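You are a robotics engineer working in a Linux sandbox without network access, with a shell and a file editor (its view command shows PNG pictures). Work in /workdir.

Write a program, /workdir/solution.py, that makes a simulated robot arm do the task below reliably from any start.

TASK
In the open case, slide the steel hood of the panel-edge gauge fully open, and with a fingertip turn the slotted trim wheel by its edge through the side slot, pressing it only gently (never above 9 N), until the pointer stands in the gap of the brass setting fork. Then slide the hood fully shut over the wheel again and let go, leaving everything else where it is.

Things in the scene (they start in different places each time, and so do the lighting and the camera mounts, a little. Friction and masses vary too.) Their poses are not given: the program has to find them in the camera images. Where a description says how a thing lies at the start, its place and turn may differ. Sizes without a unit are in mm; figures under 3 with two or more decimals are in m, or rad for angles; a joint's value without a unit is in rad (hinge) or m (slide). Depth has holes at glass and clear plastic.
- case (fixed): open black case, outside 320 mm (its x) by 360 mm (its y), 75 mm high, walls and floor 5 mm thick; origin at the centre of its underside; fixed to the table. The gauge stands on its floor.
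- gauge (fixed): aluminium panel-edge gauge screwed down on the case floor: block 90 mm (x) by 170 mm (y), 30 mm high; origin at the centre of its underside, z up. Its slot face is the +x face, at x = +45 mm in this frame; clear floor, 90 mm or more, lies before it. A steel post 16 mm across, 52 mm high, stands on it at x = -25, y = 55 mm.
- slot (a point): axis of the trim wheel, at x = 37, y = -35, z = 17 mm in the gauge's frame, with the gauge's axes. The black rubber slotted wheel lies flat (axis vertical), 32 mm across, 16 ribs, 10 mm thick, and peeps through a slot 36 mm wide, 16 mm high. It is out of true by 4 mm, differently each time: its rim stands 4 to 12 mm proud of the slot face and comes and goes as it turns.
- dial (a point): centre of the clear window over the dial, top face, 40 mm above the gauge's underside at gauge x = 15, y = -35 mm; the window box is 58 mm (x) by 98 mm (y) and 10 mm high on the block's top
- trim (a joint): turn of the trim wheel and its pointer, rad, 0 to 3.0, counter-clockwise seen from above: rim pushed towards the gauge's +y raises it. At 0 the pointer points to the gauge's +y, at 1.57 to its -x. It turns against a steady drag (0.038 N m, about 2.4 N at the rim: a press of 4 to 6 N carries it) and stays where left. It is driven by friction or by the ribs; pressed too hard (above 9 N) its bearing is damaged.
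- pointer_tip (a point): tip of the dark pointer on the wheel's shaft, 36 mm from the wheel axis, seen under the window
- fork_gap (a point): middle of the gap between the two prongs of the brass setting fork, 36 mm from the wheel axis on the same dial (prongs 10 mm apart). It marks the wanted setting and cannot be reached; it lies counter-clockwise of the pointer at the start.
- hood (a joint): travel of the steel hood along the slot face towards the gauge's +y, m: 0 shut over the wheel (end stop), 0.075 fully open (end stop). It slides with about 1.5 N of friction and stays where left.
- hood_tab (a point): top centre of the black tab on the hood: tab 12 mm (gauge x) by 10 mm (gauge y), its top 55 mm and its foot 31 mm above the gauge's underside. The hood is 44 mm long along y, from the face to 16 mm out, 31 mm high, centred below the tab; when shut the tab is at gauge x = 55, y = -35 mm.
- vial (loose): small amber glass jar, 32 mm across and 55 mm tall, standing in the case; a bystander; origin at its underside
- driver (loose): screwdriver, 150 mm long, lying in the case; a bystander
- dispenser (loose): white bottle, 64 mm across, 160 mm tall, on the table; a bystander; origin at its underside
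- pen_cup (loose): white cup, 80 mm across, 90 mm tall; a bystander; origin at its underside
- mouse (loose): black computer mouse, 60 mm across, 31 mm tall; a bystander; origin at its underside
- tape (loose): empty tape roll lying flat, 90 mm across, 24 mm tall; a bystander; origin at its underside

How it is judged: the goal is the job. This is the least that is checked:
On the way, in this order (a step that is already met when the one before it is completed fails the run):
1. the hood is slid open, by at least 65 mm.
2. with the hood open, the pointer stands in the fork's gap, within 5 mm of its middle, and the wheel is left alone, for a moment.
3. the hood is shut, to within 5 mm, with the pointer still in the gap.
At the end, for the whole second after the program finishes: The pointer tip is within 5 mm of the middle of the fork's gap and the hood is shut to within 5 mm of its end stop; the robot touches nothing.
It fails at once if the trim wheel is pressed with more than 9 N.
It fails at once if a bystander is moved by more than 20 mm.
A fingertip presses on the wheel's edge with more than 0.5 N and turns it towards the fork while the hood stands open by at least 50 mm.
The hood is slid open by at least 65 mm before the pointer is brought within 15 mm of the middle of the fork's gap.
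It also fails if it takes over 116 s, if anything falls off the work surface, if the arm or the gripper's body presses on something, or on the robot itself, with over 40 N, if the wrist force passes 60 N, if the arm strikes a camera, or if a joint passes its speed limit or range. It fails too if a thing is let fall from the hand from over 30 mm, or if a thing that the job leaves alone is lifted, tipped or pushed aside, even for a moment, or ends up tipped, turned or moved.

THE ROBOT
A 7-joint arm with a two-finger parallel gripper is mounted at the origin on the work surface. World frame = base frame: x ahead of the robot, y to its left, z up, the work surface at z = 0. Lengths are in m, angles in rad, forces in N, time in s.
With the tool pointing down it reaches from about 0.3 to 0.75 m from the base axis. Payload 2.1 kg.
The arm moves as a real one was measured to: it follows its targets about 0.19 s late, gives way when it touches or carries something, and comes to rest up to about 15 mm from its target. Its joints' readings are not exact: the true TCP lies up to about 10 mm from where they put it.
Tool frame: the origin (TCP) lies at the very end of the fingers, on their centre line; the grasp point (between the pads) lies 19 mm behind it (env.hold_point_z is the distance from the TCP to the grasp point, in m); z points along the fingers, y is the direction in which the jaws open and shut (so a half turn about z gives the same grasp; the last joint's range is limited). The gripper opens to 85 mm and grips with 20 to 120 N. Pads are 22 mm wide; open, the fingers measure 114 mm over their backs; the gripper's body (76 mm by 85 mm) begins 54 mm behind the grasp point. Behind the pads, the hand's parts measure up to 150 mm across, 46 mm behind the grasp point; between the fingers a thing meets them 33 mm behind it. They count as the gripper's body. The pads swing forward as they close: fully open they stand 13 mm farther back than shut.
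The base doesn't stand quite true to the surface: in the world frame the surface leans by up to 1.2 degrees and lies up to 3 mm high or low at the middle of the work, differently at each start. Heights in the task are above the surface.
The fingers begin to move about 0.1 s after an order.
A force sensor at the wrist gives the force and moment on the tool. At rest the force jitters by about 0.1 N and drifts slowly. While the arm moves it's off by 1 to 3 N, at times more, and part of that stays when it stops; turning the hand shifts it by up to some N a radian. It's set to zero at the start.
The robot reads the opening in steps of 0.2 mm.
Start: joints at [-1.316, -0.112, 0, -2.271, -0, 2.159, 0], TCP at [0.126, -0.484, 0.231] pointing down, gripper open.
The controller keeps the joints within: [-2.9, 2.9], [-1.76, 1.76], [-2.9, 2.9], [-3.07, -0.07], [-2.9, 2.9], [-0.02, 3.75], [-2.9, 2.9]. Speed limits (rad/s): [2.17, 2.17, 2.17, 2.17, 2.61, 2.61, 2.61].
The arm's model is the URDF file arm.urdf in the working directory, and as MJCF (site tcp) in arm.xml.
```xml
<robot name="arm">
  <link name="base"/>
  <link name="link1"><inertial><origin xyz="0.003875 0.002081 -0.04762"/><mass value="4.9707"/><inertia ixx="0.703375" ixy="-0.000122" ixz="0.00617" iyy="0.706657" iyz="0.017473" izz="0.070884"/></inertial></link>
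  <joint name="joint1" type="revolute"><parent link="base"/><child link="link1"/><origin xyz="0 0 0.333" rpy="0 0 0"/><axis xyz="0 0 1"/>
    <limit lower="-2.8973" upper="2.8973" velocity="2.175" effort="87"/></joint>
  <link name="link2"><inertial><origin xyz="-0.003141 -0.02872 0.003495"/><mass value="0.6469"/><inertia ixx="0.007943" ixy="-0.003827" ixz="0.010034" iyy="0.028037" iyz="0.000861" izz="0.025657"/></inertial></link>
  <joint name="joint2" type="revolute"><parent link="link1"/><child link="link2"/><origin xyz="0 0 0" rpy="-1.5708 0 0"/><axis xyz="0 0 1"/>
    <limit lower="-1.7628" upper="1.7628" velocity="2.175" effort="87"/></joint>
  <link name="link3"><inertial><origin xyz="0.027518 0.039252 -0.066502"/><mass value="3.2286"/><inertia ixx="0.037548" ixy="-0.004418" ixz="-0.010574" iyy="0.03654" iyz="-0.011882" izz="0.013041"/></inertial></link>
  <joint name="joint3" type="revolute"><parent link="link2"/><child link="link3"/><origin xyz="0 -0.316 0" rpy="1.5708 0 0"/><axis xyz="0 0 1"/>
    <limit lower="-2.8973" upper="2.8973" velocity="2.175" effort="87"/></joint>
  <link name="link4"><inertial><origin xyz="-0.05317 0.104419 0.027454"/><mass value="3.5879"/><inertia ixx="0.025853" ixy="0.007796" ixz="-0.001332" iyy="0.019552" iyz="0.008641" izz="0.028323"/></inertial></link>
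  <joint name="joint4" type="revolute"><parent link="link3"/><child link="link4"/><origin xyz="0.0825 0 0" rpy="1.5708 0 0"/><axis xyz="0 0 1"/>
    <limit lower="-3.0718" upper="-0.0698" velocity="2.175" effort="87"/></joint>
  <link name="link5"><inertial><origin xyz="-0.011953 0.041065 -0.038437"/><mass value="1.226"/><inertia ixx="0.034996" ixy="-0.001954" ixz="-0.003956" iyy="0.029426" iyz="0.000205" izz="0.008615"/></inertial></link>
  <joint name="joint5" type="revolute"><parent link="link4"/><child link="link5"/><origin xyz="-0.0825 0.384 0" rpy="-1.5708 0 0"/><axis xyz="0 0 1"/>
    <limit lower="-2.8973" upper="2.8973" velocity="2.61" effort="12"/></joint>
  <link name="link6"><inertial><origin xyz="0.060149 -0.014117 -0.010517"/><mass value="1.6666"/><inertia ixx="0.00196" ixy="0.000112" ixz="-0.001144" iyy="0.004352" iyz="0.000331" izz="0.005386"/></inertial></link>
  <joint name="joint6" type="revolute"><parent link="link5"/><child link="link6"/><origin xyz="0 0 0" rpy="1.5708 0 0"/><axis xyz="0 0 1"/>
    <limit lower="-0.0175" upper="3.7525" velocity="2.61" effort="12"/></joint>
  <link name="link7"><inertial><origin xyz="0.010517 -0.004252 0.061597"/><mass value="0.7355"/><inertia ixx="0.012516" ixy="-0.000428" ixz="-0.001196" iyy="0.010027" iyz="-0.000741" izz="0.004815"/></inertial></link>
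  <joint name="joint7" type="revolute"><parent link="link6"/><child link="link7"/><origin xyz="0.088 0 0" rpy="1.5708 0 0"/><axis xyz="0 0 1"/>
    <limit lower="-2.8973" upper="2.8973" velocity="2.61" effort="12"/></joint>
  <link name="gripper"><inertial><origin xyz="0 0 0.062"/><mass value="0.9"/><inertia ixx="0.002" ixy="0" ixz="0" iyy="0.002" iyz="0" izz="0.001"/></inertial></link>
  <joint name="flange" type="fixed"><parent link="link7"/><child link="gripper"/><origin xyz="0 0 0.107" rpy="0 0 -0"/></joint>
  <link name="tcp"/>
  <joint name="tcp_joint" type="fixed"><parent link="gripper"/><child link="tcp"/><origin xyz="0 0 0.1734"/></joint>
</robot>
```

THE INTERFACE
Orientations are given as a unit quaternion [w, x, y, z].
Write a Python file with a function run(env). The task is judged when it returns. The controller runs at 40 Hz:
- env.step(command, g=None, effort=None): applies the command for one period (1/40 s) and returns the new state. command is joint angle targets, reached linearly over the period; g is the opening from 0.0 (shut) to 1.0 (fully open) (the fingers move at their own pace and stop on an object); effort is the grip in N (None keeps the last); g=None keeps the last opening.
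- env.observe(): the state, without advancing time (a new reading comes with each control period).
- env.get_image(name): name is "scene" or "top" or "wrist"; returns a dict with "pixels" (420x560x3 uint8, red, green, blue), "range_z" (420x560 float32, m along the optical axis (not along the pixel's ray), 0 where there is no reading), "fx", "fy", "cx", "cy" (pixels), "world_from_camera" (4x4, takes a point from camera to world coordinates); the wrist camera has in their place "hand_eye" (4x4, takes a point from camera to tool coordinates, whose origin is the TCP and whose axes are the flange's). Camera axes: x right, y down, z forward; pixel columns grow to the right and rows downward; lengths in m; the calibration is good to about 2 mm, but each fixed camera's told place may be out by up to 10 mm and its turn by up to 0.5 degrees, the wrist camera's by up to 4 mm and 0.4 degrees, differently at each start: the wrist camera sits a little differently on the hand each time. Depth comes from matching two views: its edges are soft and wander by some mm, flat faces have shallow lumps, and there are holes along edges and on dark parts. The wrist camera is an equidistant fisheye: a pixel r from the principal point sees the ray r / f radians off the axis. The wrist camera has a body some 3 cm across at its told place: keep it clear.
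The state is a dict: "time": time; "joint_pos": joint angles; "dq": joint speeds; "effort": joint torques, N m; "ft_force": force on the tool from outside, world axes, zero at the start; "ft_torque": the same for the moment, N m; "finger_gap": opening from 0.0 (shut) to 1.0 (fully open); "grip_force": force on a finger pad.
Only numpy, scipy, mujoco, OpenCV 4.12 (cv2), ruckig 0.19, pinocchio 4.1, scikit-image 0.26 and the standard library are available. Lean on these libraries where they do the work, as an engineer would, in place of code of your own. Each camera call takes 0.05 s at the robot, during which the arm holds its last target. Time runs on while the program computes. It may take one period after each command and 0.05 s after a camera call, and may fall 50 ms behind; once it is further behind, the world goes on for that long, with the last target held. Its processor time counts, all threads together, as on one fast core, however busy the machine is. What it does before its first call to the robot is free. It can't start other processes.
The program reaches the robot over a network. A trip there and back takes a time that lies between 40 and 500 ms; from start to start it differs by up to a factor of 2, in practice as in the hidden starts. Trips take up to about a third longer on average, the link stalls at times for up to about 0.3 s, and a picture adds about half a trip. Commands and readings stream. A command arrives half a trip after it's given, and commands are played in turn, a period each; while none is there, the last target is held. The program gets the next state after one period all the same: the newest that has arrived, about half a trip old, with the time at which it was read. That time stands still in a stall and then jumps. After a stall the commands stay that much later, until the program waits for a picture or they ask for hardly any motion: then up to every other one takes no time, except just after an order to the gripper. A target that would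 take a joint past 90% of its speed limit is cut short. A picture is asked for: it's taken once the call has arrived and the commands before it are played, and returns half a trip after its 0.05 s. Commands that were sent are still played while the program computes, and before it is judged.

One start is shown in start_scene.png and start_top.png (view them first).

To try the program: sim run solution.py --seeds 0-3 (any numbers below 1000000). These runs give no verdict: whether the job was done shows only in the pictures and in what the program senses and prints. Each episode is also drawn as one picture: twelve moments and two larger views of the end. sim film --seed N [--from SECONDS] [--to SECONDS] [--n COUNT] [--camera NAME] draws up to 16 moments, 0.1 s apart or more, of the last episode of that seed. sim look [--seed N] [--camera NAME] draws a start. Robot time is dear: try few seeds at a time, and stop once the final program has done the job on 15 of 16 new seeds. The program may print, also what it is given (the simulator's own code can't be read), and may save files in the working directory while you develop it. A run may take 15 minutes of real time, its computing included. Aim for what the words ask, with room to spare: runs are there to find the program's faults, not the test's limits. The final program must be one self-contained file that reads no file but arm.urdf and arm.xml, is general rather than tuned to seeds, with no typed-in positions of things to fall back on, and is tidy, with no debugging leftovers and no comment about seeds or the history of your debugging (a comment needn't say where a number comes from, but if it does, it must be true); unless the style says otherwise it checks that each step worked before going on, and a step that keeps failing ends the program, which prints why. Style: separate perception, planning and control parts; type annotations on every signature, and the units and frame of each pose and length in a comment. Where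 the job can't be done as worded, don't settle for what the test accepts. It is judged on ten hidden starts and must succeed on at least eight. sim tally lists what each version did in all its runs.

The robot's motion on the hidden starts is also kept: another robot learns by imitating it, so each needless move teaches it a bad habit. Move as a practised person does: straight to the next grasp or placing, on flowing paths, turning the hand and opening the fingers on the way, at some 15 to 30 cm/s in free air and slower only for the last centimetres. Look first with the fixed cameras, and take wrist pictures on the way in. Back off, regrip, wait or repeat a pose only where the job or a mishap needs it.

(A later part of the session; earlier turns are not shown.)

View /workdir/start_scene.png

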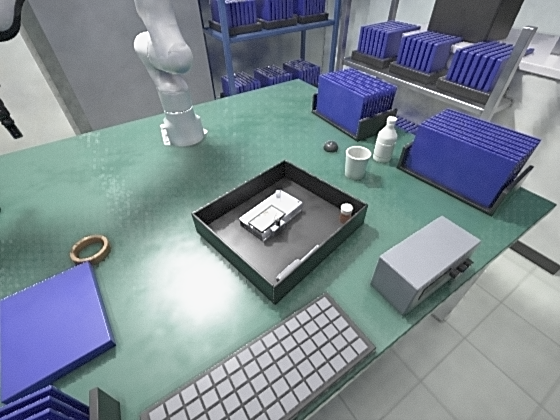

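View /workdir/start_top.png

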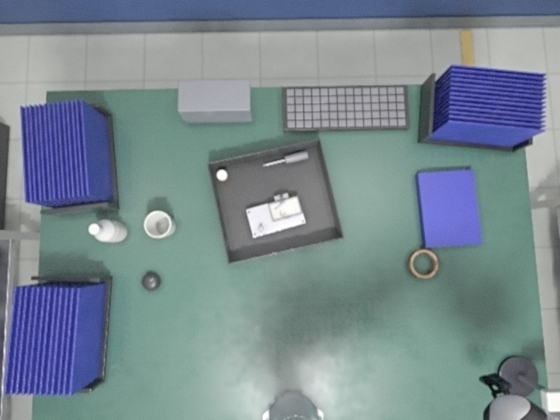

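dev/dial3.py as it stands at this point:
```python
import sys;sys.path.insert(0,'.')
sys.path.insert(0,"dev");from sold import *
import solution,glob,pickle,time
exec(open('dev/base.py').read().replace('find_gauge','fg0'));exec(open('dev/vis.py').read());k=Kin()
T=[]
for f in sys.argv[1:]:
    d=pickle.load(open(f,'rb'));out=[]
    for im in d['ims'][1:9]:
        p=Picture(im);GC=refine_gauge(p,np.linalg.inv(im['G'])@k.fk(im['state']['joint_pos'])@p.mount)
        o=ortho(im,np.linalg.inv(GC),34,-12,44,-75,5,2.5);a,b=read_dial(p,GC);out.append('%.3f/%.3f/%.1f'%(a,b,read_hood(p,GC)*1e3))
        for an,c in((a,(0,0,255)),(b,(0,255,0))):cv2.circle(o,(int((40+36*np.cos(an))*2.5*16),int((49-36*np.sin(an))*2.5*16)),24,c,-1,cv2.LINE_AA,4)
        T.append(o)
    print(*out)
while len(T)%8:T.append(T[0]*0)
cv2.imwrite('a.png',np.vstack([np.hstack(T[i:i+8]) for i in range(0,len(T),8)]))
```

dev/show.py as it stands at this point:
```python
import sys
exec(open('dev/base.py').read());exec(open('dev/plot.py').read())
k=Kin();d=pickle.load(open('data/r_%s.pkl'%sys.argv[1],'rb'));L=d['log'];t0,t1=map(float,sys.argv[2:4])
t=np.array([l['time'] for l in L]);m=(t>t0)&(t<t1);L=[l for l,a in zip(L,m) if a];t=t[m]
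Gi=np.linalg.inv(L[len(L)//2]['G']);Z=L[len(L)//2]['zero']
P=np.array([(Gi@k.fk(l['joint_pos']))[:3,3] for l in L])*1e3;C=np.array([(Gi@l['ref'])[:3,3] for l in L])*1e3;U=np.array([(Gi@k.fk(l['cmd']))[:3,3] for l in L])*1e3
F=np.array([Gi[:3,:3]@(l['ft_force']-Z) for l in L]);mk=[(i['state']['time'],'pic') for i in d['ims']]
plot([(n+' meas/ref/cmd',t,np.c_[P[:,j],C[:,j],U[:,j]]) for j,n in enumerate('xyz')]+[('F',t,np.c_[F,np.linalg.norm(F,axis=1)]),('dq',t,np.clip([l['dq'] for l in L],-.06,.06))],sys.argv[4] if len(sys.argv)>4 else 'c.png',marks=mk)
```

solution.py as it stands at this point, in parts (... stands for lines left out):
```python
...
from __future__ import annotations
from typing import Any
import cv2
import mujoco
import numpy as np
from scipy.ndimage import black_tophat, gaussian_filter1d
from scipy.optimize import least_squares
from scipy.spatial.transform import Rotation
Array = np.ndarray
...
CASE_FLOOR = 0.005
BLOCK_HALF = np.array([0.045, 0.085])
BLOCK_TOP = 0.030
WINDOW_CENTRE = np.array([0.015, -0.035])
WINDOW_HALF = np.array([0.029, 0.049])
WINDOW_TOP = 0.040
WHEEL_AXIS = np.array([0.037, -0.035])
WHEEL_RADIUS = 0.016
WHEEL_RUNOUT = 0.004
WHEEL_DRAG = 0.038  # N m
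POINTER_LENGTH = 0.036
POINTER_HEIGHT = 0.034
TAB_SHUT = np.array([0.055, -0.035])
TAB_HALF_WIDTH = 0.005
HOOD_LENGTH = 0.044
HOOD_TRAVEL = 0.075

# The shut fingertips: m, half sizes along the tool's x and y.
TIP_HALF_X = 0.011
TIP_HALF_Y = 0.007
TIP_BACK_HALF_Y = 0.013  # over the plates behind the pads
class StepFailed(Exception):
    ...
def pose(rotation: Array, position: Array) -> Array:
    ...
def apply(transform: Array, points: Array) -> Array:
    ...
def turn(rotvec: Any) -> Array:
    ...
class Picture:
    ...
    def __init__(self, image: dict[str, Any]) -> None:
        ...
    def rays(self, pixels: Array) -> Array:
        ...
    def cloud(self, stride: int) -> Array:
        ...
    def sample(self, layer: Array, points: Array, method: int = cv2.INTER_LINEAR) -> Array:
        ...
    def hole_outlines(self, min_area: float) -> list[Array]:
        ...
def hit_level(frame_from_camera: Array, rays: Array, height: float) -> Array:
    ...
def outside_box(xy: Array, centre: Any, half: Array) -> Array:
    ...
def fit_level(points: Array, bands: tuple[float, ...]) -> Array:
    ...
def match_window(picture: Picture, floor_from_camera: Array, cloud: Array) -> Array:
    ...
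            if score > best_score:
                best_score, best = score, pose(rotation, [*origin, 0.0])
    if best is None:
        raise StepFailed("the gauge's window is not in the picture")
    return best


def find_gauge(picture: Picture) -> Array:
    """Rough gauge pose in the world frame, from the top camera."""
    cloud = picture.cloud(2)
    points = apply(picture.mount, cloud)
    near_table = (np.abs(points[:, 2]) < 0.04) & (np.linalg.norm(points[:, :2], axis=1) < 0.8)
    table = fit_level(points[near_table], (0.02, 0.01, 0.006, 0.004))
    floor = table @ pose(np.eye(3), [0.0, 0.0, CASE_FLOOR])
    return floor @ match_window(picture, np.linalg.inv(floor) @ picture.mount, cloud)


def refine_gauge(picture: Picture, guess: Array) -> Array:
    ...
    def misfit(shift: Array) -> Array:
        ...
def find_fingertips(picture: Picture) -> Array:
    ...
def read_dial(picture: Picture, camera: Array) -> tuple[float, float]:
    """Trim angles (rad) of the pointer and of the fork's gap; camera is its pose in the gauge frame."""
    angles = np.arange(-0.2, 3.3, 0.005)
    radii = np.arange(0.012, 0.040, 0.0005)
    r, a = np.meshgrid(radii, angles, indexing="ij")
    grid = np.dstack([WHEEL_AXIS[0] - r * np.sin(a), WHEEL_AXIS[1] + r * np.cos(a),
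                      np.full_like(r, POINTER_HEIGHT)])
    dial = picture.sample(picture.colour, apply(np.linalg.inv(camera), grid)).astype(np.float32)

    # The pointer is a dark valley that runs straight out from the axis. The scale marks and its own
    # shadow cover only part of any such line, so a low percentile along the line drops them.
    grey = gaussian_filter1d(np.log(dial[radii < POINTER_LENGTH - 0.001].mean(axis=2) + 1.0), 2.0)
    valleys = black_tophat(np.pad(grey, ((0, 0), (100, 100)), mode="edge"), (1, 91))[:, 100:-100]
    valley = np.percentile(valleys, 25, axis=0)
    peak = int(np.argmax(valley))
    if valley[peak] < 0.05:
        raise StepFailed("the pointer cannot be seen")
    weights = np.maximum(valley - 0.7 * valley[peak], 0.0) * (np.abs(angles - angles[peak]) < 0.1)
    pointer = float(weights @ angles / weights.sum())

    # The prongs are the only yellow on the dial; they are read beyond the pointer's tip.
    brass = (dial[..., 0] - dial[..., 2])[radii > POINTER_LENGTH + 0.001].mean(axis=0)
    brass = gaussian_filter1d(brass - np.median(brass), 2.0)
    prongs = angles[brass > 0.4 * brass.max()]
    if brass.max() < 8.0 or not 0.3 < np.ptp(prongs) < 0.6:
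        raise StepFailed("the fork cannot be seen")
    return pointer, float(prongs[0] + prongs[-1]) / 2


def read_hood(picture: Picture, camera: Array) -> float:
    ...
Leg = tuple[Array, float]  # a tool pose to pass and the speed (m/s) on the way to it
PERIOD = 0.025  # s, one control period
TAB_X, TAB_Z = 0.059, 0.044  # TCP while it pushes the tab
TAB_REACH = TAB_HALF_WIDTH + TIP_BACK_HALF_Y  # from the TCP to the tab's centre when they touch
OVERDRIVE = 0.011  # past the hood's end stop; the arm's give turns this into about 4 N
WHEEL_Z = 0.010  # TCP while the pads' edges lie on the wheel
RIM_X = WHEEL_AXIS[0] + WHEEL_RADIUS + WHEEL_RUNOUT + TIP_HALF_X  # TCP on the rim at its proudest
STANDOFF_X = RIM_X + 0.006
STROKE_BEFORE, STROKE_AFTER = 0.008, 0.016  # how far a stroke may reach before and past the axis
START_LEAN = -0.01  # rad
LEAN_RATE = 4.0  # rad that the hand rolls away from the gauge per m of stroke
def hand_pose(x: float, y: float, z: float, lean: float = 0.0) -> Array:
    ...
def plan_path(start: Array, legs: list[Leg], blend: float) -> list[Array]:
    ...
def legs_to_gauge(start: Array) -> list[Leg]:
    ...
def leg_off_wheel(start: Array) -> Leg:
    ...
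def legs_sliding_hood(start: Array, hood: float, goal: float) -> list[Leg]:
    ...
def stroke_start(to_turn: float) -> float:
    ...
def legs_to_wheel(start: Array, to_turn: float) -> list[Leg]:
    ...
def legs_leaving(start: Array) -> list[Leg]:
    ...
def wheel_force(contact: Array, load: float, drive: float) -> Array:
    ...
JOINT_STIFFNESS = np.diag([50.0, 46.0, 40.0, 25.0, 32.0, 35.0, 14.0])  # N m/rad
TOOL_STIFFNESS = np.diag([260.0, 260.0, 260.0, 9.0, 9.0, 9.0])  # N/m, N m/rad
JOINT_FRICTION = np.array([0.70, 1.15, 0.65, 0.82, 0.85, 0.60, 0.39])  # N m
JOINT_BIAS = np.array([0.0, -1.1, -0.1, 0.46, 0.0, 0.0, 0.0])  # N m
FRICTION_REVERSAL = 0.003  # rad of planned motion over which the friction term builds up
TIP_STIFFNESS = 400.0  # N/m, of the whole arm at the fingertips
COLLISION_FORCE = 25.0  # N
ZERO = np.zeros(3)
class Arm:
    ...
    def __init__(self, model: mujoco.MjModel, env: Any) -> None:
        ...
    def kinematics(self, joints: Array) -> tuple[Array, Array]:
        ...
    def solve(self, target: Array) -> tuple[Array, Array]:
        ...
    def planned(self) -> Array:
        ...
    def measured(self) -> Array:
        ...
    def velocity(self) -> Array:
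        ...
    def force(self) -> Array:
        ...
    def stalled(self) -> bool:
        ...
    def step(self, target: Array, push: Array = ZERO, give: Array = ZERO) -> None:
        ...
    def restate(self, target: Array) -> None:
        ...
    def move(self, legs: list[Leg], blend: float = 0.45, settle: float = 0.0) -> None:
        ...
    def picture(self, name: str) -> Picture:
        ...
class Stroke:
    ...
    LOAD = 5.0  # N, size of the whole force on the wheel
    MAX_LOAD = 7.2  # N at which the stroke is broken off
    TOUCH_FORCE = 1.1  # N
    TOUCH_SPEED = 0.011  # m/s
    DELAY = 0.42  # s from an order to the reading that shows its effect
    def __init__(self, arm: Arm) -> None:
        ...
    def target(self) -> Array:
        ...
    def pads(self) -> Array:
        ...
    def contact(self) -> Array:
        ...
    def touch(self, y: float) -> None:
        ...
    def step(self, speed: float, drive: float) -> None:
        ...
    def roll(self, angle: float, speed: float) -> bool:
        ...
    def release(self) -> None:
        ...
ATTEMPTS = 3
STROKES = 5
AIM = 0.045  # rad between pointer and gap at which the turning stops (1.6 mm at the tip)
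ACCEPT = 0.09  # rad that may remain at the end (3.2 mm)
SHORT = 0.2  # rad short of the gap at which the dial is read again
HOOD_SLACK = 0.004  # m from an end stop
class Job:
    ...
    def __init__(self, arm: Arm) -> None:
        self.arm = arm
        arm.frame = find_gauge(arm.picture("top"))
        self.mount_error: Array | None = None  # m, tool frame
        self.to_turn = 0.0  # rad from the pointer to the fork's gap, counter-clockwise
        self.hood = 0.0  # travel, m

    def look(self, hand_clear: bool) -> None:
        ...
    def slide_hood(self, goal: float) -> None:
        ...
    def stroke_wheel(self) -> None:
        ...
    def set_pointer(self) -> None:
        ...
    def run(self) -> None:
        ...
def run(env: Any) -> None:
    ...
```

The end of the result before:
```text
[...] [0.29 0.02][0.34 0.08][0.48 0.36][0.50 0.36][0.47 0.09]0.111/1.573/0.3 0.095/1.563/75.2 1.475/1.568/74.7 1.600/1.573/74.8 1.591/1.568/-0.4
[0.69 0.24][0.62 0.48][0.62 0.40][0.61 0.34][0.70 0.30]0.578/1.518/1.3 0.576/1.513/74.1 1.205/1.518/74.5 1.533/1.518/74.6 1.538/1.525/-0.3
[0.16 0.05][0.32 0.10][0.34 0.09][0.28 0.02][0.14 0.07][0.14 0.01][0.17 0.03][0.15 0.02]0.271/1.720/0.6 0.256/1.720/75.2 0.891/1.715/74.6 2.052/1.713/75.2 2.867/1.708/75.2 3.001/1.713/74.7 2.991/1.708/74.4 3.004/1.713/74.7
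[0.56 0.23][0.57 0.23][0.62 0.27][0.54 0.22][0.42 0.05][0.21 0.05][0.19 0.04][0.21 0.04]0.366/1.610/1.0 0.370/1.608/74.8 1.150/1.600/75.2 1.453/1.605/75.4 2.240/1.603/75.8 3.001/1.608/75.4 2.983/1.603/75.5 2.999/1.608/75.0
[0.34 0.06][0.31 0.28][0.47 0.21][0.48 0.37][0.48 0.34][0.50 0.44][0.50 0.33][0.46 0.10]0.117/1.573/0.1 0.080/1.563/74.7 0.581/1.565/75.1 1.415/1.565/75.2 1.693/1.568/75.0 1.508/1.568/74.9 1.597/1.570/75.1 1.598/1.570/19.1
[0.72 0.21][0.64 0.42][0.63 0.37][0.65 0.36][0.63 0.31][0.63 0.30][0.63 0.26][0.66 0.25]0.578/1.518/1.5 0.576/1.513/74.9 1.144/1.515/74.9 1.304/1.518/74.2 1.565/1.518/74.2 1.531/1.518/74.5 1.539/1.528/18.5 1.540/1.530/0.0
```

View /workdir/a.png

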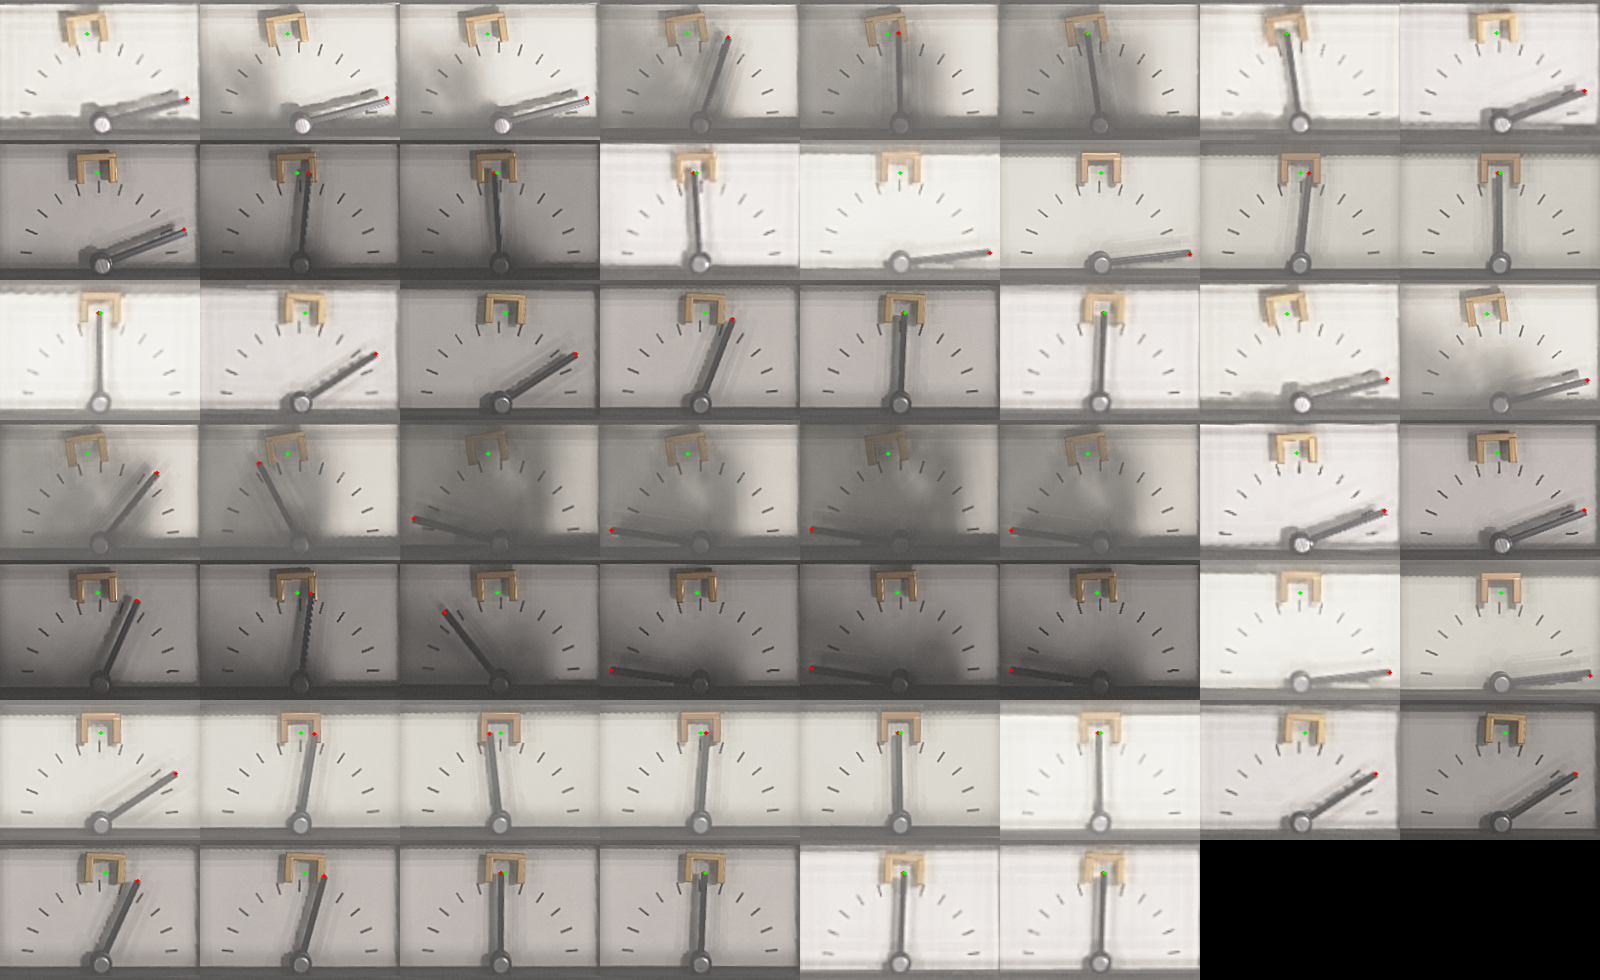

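```bash
cd /workdir; python - <<'E'
exec(open('dev/ed.py').read())
d=s.replace("    weights = np.maximum(valley","    o=valley*(np.abs(angles-angles[peak])>.09);print('[%.2f %.2f@%.2f]'%(valley[peak],o.max(),angles[o.argmax()]),end='')\n    weights = np.maximum(valley")
open('dev/sold.py','w').write(d)
E
python dev/dial3.py data/r_* | cut -d']' -f1-7
python - <<'E'
exec(open('dev/ed.py').read())
rep("np.percentile(valleys, 25, axis=0)\n","np.percentile(valleys, 25, axis=0) * ((angles > 0.0) & (angles < TRIM_RANGE))\n")
rep("POINTER_LENGTH = 0.036\n","TRIM_RANGE = 3.0  # rad\nPOINTER_LENGTH = 0.036\n")
save()
d=s.replace("    weights = np.maximum(valley","    o=valley*(np.abs(angles-angles[peak])>.09);print('[%.2f %.2f@%.2f]'%(valley[peak],o.max(),angles[o.argmax()]),end='')\n    weights = np.maximum(valley")
open('dev/sold.py','w').write(d)
E
python dev/dial3.py data/r_* data/old/r_*| cut -d']' -f1-7
```

```text
[0.17 0.05@0.20][0.35 0.23@0.44][0.31 0.26@0.45][0.31 0.06@1.51][0.34 0.08@1.52][0.32 0.04@1.65][0.66 0.28@1.82
[0.56 0.28@0.46][0.58 0.21@0.52][0.63 0.28@1.56][0.62 0.25@1.73][0.70 0.29@1.74]0.364/1.613/1.3 0.381/1.603/75.4 1.481/1.608/75.4 1.643/1.605/75.4 1.649/1.613/-0.5
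[0.29 0.02@0.32][0.34 0.08@0.01][0.48 0.36@1.55][0.50 0.36@1.66][0.47 0.09@1.68]0.111/1.573/0.3 0.095/1.563/75.2 1.475/1.568/74.7 1.600/1.573/74.8 1.591/1.568/-0.4
[0.69 0.24@0.65][0.62 0.48@0.64][0.62 0.40@1.28][0.61 0.34@1.62][0.70 0.30@1.64]0.578/1.518/1.3 0.576/1.513/74.1 1.205/1.518/74.5 1.533/1.518/74.6 1.538/1.525/-0.3
[0.17 0.05@0.20][0.35 0.23@0.44][0.31 0.26@0.45][0.31 0.06@1.51][0.34 0.08@1.52][0.32 0.04@1.65][0.66 0.28@1.82
[0.56 0.28@0.46][0.58 0.21@0.52][0.63 0.28@1.56][0.62 0.25@1.73][0.70 0.29@1.74]0.364/1.613/1.3 0.381/1.603/75.4 1.481/1.608/75.4 1.643/1.605/75.4 1.649/1.613/-0.5
[0.29 0.02@0.32][0.34 0.08@0.01][0.48 0.36@1.55][0.50 0.36@1.66][0.47 0.09@1.68]0.111/1.573/0.3 0.095/1.563/75.2 1.475/1.568/74.7 1.600/1.573/74.8 1.591/1.568/-0.4
[0.69 0.24@0.65][0.62 0.48@0.64][0.62 0.40@1.28][0.61 0.34@1.62][0.70 0.30@1.64]0.578/1.518/1.3 0.576/1.513/74.1 1.205/1.518/74.5 1.533/1.518/74.6 1.538/1.525/-0.3
[0.16 0.05@0.42][0.32 0.10@0.42][0.34 0.09@1.09][0.28 0.02@1.99][0.14 0.07@2.94][0.14 0.01@1.28][0.17 0.02@0.75
[0.56 0.23@0.46][0.57 0.23@0.49][0.62 0.27@1.31][0.54 0.22@1.53][0.42 0.05@2.17][0.21 0.03@2.81][0.19 0.02@2.78
[0.34 0.06@0.03][0.31 0.28@0.03][0.47 0.21@0.53][0.48 0.37@1.48][0.48 0.34@1.76][0.50 0.44@1.56][0.50 0.33@1.66
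[0.72 0.21@0.66][0.64 0.42@0.64][0.63 0.37@1.21][0.65 0.36@1.45][0.63 0.31@1.64][0.63 0.30@1.61][0.63 0.26@1.63
```

```bash
cd /workdir; python - <<'E'
exec(open('dev/ed.py').read())
rep("    peak = int(np.argmax(valley))\n","    peak = int(np.argmax(gaussian_filter1d(valley, 3.0)))\n")
rep("valley - 0.7 * valley[peak], 0.0) * (np.abs(angles - angles[peak]) < 0.1)","valley - 0.75 * valley[peak], 0.0) * (np.abs(angles - angles[peak]) < 0.08)")
save()
E
cat > dev/prof.py <<'E'
import sys,pickle
src=open('solution.py').read().replace("    # The prongs are","    global DBG;DBG=(angles,valley,dial)\n    # The prongs are");exec(src)
exec(open('dev/base.py').read().replace('find_gauge','fg0'));k=Kin();T=[]
for f in sys.argv[1:]:
    d=pickle.load(open(f,'rb'))
    for im in d['ims'][-2:]:
        p=Picture(im);GC=refine_gauge(p,np.linalg.inv(im['G'])@k.fk(im['state']['joint_pos'])@p.mount);a,b=read_dial(p,GC);an,v,dial=DBG
        i=int((b+.2)/.005);o=cv2.resize(dial[::-1,i-66:i+66,::-1].astype(np.uint8),(396,168),interpolation=cv2.INTER_CUBIC);o=np.vstack([o,np.full((70,396,3),255,np.uint8)])
        cv2.polylines(o,[np.c_[np.arange(132)*3+1,236-v[i-66:i+66]*90].astype(np.int32)],False,(0,0,0))
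        for x,c in((a,(0,0,255)),(b,(0,200,0))):x=int(((x+.2)/.005-i+66)*3+1.5);cv2.line(o,(x,0),(x,238),c)
        T.append(o)
while len(T)%4:T.append(T[0]*0)
cv2.imwrite('a.png',np.vstack([np.hstack(T[i:i+4]) for i in range(0,len(T),4)]))
E
sim run dev/logged.py --seeds 4-9; python dev/prof.py data/r_*
```

View /workdir/a.png

```text
seed 4: ran (20.87 s, 0.11 s of it while the program computed)
  peaks (forces smoothed over 0.04 s; joint_speed as a share of its limit): {'wrist_N': 6.21, 'joint_speed': 0.33}
  printed:
    t=4.3 turn 1.338 hood 0.9 at [ 49.3 -57.3  85.9] shift [10.5 -9.7 12.4] [-1.   1.5  0. ] 
    t=8.0 turn 1.356 hood 74.8 at [ 74.3 -51.8   9.6] shift [-1.1  2.8 -0.7]  
      touch t=9.5 [15.4 -8.5] share 1.00
      roll 1.156 True pads [13.9  8.6] trim 1.1
    t=12.5 turn 0.072 F [ 3.5 -0.5  1.1]  
      roll 0.072 True pads [12.3 11.5] trim 1.5
    t=14.1 turn -0.048 F [4.2 0.5 1.1]  
      roll -0.048 True pads [12.1 10.5] trim 1.5
    t=15.0 turn -0.037 F [3.8 3.3 0.9]  
      peak wheel 6.2
    t=19.4 turn -0.043 hood 0.4 at [ 61.5  -9.3 116.4] shift [ 0.8 -2.7  0.6]  
    Done: pointer 1.5 mm from the gap's middle, hood 0.4 mm from shut.
    key 496273 gauge [0.5  0.09] yaw 0.21
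seed 5: ran (18.47 s, 0.12 s of it while the program computed)
  peaks (forces smoothed over 0.04 s; joint_speed as a share of its limit): {'wrist_N': 7.78, 'joint_speed': 0.33}
  printed:
    t=3.9 turn 0.910 hood 1.0 at [ 51.3 -63.8  98.5] shift [ 7.7 -4.  -0.3] [-2.6  0.1  0. ] 
    t=7.8 turn 0.912 hood 75.3 at [ 75.5 -49.8   8.5] shift [-2.8  2.2 -0.1]  
      touch t=9.5 [14.6 -8.2] share 1.00
      roll 0.712 True pads [14.1  0.2] trim 0.1
    t=11.4 turn 0.225 F [ 3.4 -2.   1.7]  
      roll 0.225 True pads [13.6  3.5] trim 0.5
    t=12.6 turn 0.001 F [ 3.6 -2.2  1.7]  
      peak wheel 5.9
    t=17.0 turn 0.002 hood -0.3 at [ 59.7  -4.6 116.6] shift [ 2.6 -2.7  0.4]  
    Done: pointer 0.1 mm from the gap's middle, hood 0.3 mm from shut.
    key 492520 gauge [0.44 0.04] yaw -0.41
seed 6: ran (20.57 s, 0.14 s of it while the program computed)
  peaks (forces smoothed over 0.04 s; joint_speed as a share of its limit): {'wrist_N': 6.14, 'joint_speed': 0.31}
  printed:
    t=4.5 turn 1.146 hood 2.3 at [ 50.3 -60.   89.8] shift [ 9.6 -5.4  7.8] [0.8 0.2 0. ] 
    t=8.4 turn 1.161 hood 75.3 at [ 76.9 -52.3   8. ] shift [-4.6  3.6 -0.7]  
      touch t=10.3 [13.4 -8.6] share 1.00
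      roll 0.961 True pads [14.2  2.5] trim -0.8
    t=13.1 turn 0.170 F [ 2.5 -1.5  0. ]  
      roll 0.170 True pads [13.7  6. ] trim 0.4
    t=14.6 turn 0.041 F [ 3.4 -1.5  0.7]  
      peak wheel 6.5
    t=19.1 turn 0.038 hood 0.1 at [ 59.2  -5.8 116. ] shift [ 2.2 -3.2  0.8]  
    Done: pointer 1.4 mm from the gap's middle, hood 0.1 mm from shut.
    key 534788 gauge [0.63 0.02] yaw -0.17
seed 7: ran (21.75 s, 0.06 s of it while the program computed)
  peaks (forces smoothed over 0.04 s; joint_speed as a share of its limit): {'wrist_N': 5.81, 'joint_speed': 0.3}
  printed:
    t=4.3 turn 1.500 hood 0.9 at [ 51.3 -60.   93.4] shift [ 8.1 -6.4  4.5] [0.3 2.4 0. ] 
    t=8.0 turn 1.506 hood 75.3 at [ 75.4 -54.6   8.6] shift [-3.   2.8  0.3]  
      touch t=9.6 [16.4 -8.4] share 1.00
      roll 1.306 True pads [13.7  8.5] trim 0.8
    t=13.1 turn 0.353 F [3.4 0.1 0.7]  
      roll 0.353 True pads [10. 14.] trim 1.4
    t=16.0 turn 0.007 F [3.5 1.4 0.5]  
      peak wheel 5.4
    t=20.4 turn 0.002 hood -0.3 at [ 59.8  -5.4 116.7] shift [ 2.  -3.1 -0. ]  
    Done: pointer 0.1 mm from the gap's middle, hood 0.3 mm from shut.
    key 464575 gauge [0.66 0.03] yaw -0.08
seed 8: ran (19.57 s, 0.1 s of it while the program computed)
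  peaks (forces smoothed over 0.04 s; joint_speed as a share of its limit): {'wrist_N': 5.93, 'joint_speed': 0.3}
  printed:
    t=4.4 turn 1.433 hood 0.4 at [ 54.1 -62.3  97.2] shift [ 5.4 -3.   0.4] [1.2 2.7 0. ] 
    t=8.2 turn 1.448 hood 75.5 at [ 74.2 -54.3   8.7] shift [-1.8  3.6  0.2]  
      touch t=10.0 [15. -9.] share 1.00
      roll 1.248 True pads [13.9 10.2] trim 1.3
    t=13.6 turn -0.024 F [3.3 0.2 0.7]  
      peak wheel 6.1
    t=18.1 turn -0.037 hood -0.7 at [ 61.9  -8.3 117.2] shift [ 0.4 -2.4 -0.1]  
    Done: pointer 1.3 mm from the gap's middle, hood 0.7 mm from shut.
    key 522453 gauge [0.54 0.06] yaw 0.23
seed 9: ran (21.31 s, 0.12 s of it while the program computed)
  peaks (forces smoothed over 0.04 s; joint_speed as a share of its limit): {'wrist_N': 6.29, 'joint_speed': 0.29}
  printed:
    t=4.0 turn 1.233 hood 1.5 at [ 64.8 -51.3  92.2] shift [ -5.1 -14.    5.9] [ 0.3 -0.4  0. ] 
    t=7.7 turn 1.232 hood 74.6 at [ 73.4 -52.    9.4] shift [-0.6  3.1 -0.5]  
      touch t=9.1 [16.4 -8.2] share 1.00
      roll 1.032 True pads [14.1  7.6] trim 1.3
    t=11.9 turn 0.118 F [ 3.7 -0.9  0.4]  
      roll 0.118 True pads [12.9 10.5] trim 1.4
    t=13.8 turn -0.051 F [3.8 0.3 0.1]  
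      roll -0.051 True pads [12.7 10.3] trim 1.5
    t=14.6 turn -0.051 F [4.  3.4 0.1]  
      roll -0.051 True pads [12.8  9.6] trim 1.2
    t=15.6 turn -0.018 F [4.1 3.1 0.3]  
      peak wheel 6.1
    t=19.9 turn -0.016 hood -0.1 at [ 61.9  -8.9 116.5] shift [ 0.1 -2.6  0.5]  
    Done: pointer 0.6 mm from the gap's middle, hood 0.1 mm from shut.
    key 511480 gauge [ 0.59 -0.06] yaw -0.09
seed 4 drawn, picture: /workdir/pics/film_24_4.png
seed 5 drawn, picture: /workdir/pics/film_24_5.png
seed 6 drawn, picture: /workdir/pics/film_24_6.png
seed 7 drawn, picture: /workdir/pics/film_24_7.png
seed 8 drawn, picture: /workdir/pics/film_24_8.png
seed 9 drawn, picture: /workdir/pics/film_24_9.png
6 run
```

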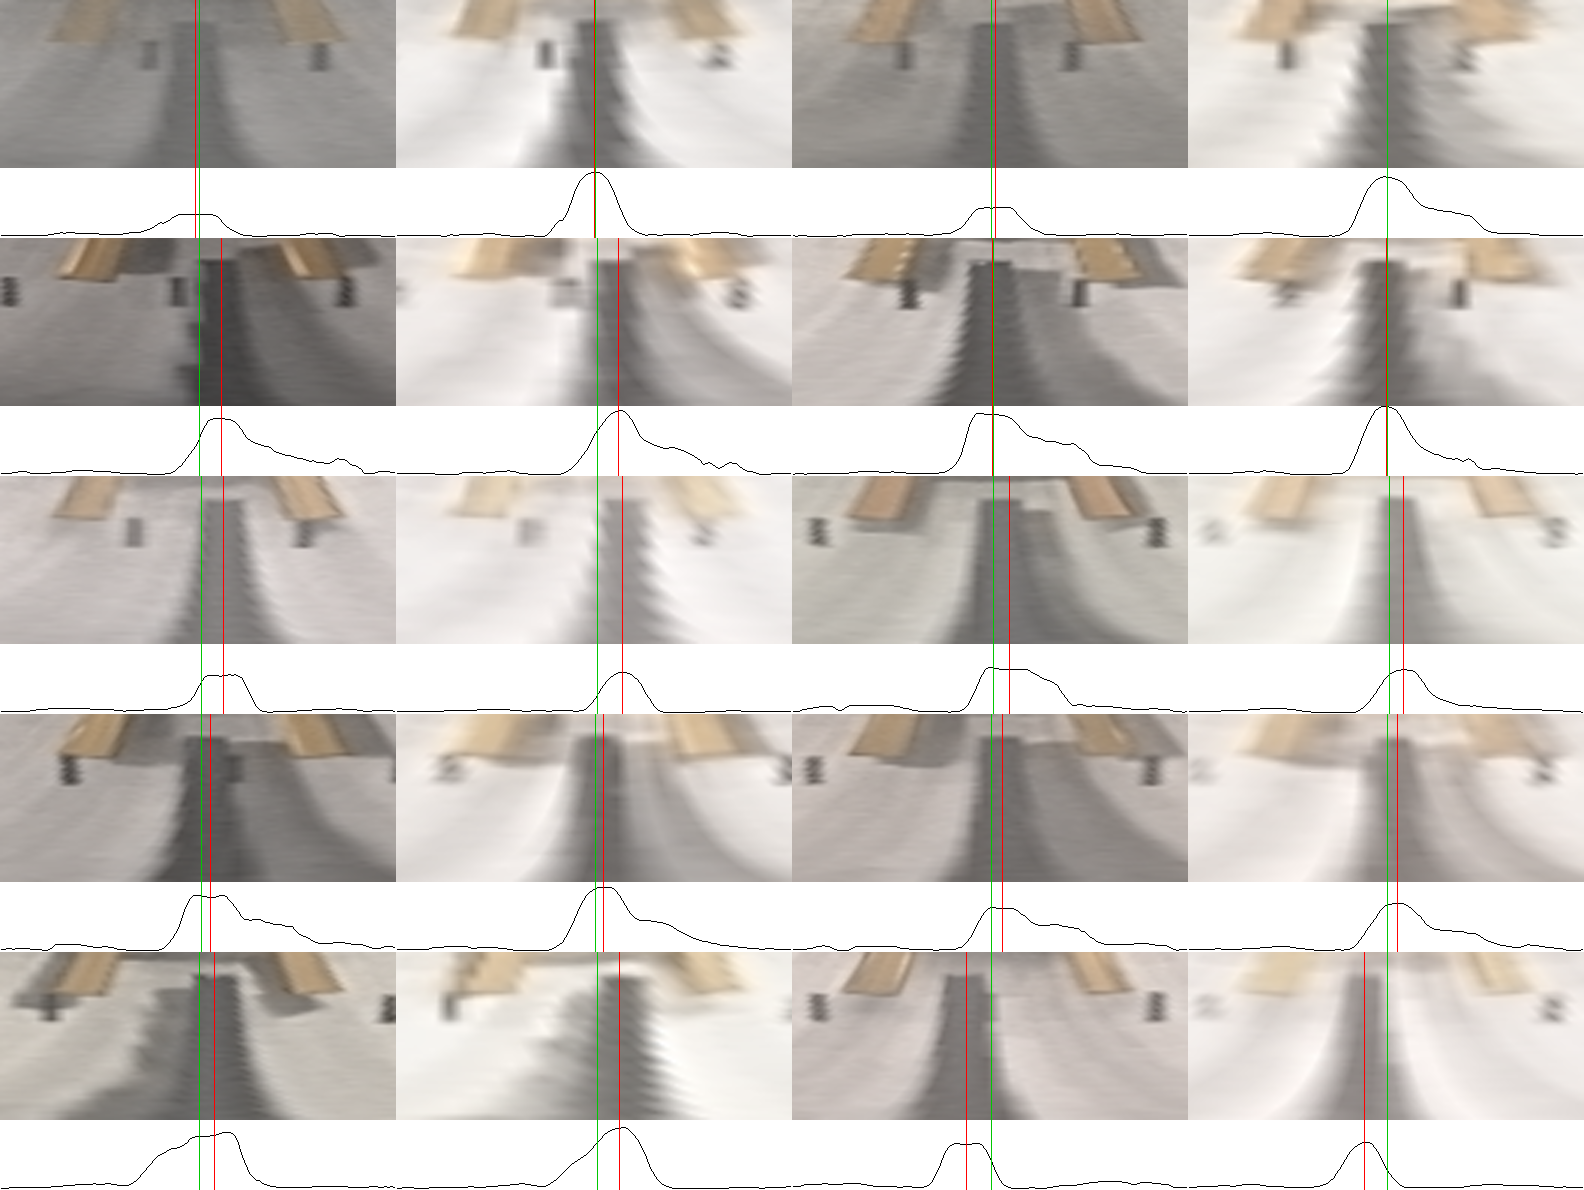

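```bash
cd /workdir; python dev/show.py 511480 8.5 17 b.png; cat > dev/stress.py <<'E'
exec(open('/workdir/dev/logged.py').read())
def patch(m,w):
    rd=m.read_dial;sp=m.Job.set_pointer;goal=[None]
    def r(p,c):
        a,b=rd(p,c);return a,(b if goal[0] is None else goal[0])
    def s(self):
        for g in (2.75,1.2,None):
            goal[0]=g;print('GOAL',g)
            if g!=2.75:
                self.look(False);self.arm.move(m.legs_to_wheel(self.arm.planned(),self.to_turn),blend=.3,settle=.1)
            else:self.look(False)
            sp(self)
    m.read_dial=r;m.Job.set_pointer=s
E
sim run dev/stress.py --seeds 10-11
```

View /workdir/b.png

```text
seed 10: ran (69.59 s, 0.17 s of it while the program computed)
  peaks (forces smoothed over 0.04 s; joint_speed as a share of its limit): {'wrist_N': 6.14, 'joint_speed': 0.3}
  printed:
    t=4.1 turn 1.222 hood 1.6 at [ 52.2 -59.2  98.6] shift [  8.  -10.1  -1.7] [2.4 4.  0. ] 
    t=7.9 turn 1.224 hood 75.4 at [ 74.  -53.6   8.1] shift [-2.4  3.9  0.2]  
    GOAL 2.75
    t=8.2 turn 2.606 F [ 0.9 -2.2  0. ]  
      touch t=9.7 [17.1 -8.7] share 1.00
      roll 2.406 False pads [10.3 15.3] trim 1.5
    t=14.3 turn 0.895 F [3.1 2.6 0.3]  
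      peak wheel 5.4
      touch t=17.3 [11.8 -8. ] share 1.00
      roll 0.695 True pads [12.  -3.1] trim 0.4
    t=18.5 turn 0.682 F [ 3.3 -1.6 -0. ]  
      roll 0.482 True pads [11.7  1.8] trim 1.1
    t=19.7 turn 0.251 F [ 3.9 -1.2  0. ]  
      roll 0.251 True pads [11.7  5.1] trim 1.0
    t=21.5 turn -0.039 F [ 3.9 -1.4 -0. ]  
      peak wheel 5.7
    GOAL 1.2
    t=21.9 turn -1.589 F [ 0.2 -0.3  0. ]  
      touch t=24.5 [12.1  8. ] share 1.00
      roll -1.389 True pads [10.8 -7. ] trim 0.4
    t=27.1 turn -0.988 F [ 2.6  0.8 -0.1]  
      roll -0.788 False pads [  8.5 -11.2] trim 1.4
    t=28.5 turn -0.654 F [ 4.  -1.5  0.2]  
      peak wheel 5.3
      touch t=31.2 [13.3  4.9] share 1.00
      roll -0.454 True pads [13.5  0.5] trim 0.0
    t=32.7 turn -0.415 F [3.1 2.1 0. ]  
      roll -0.215 True pads [14.  -2.4] trim 0.4
    t=34.0 turn -0.129 F [ 3.9  2.  -0.3]  
      roll -0.129 True pads [14.4 -6. ] trim 0.5
    t=35.0 turn 0.083 F [4.1 1.3 0.1]  
      roll 0.083 True pads [14.3 -6.4] trim 0.9
    t=36.0 turn 0.065 F [ 4.2 -2.2  0.4]  
      roll 0.065 True pads [14.3 -3.9] trim 0.9
    t=37.0 turn -0.238 F [ 4.2 -1.5  0.5]  
      peak wheel 6.2
      touch t=39.5 [14.6  2. ] share 1.00
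      roll -0.238 True pads [14.6 -0.6] trim 0.2
    t=40.9 turn -0.037 F [3.6 1.4 0.5]  
      peak wheel 5.8
    GOAL None
    t=41.4 turn 0.134 F [-0.2 -0.4  0. ]  
      touch t=43.6 [14.9 -1.5] share 1.00
      roll 0.134 True pads [14.6  1. ] trim 0.2
    t=44.7 turn -0.164 F [ 2.8 -1.  -0.4]  
      roll -0.164 True pads [14.3  0.2] trim 0.7
    t=46.4 turn 0.106 F [4.  1.7 0.4]  
      roll 0.106 True pads [14.4  0.6] trim 1.2
    t=47.8 turn -0.096 F [ 3.7 -1.3  0.8]  
      roll -0.096 True pads [14.1  1. ] trim 1.5
    t=49.2 turn -0.081 F [4.2 2.4 0.1]  
      roll -0.081 True pads [14.3 -1. ] trim 1.3
    t=50.2 turn 0.193 F [ 4.5  2.  -0.2]  
      peak wheel 6.1
      touch t=52.6 [15.  -1.9] share 1.00
      roll 0.193 True pads [14.6  1.4] trim 0.3
    t=54.0 turn -0.215 F [ 3.5 -0.8 -0.7]  
      roll -0.215 True pads [14.3  1. ] trim 0.5
    t=55.7 turn 0.090 F [4.  1.9 0.1]  
      roll 0.090 True pads [14.5  0.8] trim 0.9
    t=57.1 turn -0.114 F [ 3.7 -0.9  0.3]  
      roll -0.114 True pads [14.3 -0. ] trim 0.9
    t=58.7 turn 0.116 F [4.4 2.1 0.4]  
      roll 0.116 True pads [14.4  0.5] trim 1.2
    t=60.2 turn -0.088 F [ 4.1 -1.4  0.3]  
      peak wheel 6.3
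      touch t=62.6 [14.5  1.5] share 1.00
      roll -0.088 True pads [14.4  0.3] trim 0.2
    t=63.7 turn -0.008 F [ 4.5  2.4 -1.3]  
      peak wheel 5.3
    t=68.1 turn -0.010 hood -0.0 at [ 61.   -6.1 115.9] shift [ 0.6 -3.7  1. ]  
    Done: pointer 0.4 mm from the gap's middle, hood 0.0 mm from shut.
    key 535951 gauge [ 0.64 -0.01] yaw -0.03
seed 11: ran (58.58 s, 0.16 s of it while the program computed)
  peaks (forces smoothed over 0.04 s; joint_speed as a share of its limit): {'wrist_N': 6.44, 'joint_speed': 0.3}
  printed:
    t=4.4 turn 1.155 hood 1.8 at [ 43.  -64.7  97.2] shift [16.3  0.4  1.5] [ 3.2 -0.   0. ] 
    t=8.3 turn 1.171 hood 75.3 at [ 75.2 -49.9   8.1] shift [-2.2  1.2 -0.6]  
    GOAL 2.75
    t=8.7 turn 2.639 F [1.2 0.9 0.3]  
      touch t=10.2 [18.1 -7.7] share 1.00
      roll 2.439 False pads [13.6 14.4] trim 1.4
    t=14.5 turn 1.110 F [3.7 1.2 0.7]  
      peak wheel 5.4
      touch t=17.3 [12.6 -7.2] share 1.00
      roll 0.910 True pads [12.6  4.4] trim 0.2
    t=20.6 turn -0.119 F [ 3.1 -2.   0.1]  
      roll -0.119 True pads [12.   6.1] trim 1.1
    t=22.8 turn -0.011 F [ 3.7  2.4 -0.1]  
      peak wheel 6.2
    GOAL 1.2
    t=23.4 turn -1.560 F [-0.3  0.5 -0.2]  
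      touch t=25.9 [12.3  8.6] share 1.00
      roll -1.360 True pads [11.6 -7.3] trim 1.2
    t=28.8 turn -1.110 F [2.9 0.5 0.6]  
      roll -0.910 False pads [  8.7 -11.7] trim 1.5
    t=30.5 turn -0.860 F [ 4.  -0.7  0.1]  
      peak wheel 5.1
      touch t=33.4 [13.1  8.7] share 1.00
      roll -0.660 True pads [12.9  1.6] trim 0.5
    t=35.1 turn -0.853 F [ 3.4 -0.1 -0.8]  
      roll -0.653 True pads [12.3 -8.7] trim 1.3
    t=37.6 turn -0.423 F [ 2.9 -1.3 -0.4]  
      roll -0.223 False pads [  8.7 -15.1] trim 1.3
    t=38.2 turn -0.424 F [ 3.1 -4.  -0.9]  
      peak wheel 5.6
      touch t=40.9 [13.9  5.6] share 1.00
      roll -0.224 True pads [13.8  1.8] trim 0.4
    t=42.4 turn -0.418 F [ 2.2 -0.3  0.1]  
      roll -0.218 True pads [11.7 -7.4] trim 1.5
    t=44.1 turn -0.052 F [3.1 0.2 0.3]  
      roll -0.052 True pads [10.4 -9.8] trim 1.5
    t=45.5 turn 0.007 F [ 3.7 -1.2 -0.8]  
      peak wheel 4.4
    GOAL None
    t=46.1 turn 0.093 F [-0.2 -0.4 -0.2]  
      touch t=48.4 [15.3  0.2] share 1.00
      roll 0.093 True pads [14.6  2.3] trim 0.3
    t=49.8 turn -0.096 F [ 3.8 -0.3 -0.9]  
      roll -0.096 True pads [14.2  2.4] trim 0.9
    t=51.2 turn -0.097 F [3.2 2.1 0.2]  
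      roll -0.097 True pads [14.1 -0.2] trim 1.3
    t=52.4 turn 0.002 F [3.9 1.6 0.5]  
      peak wheel 5.3
    t=57.0 turn -0.014 hood -0.3 at [ 60.5  -7.9 115.9] shift [ 2.3 -2.   1.1]  
    Done: pointer 0.5 mm from the gap's middle, hood 0.3 mm from shut.
    key 477369 gauge [0.58 0.02] yaw -0.38
seed 10 drawn, picture: /workdir/pics/film_26_10.png
seed 11 drawn, picture: /workdir/pics/film_26_11.png
2 run
```

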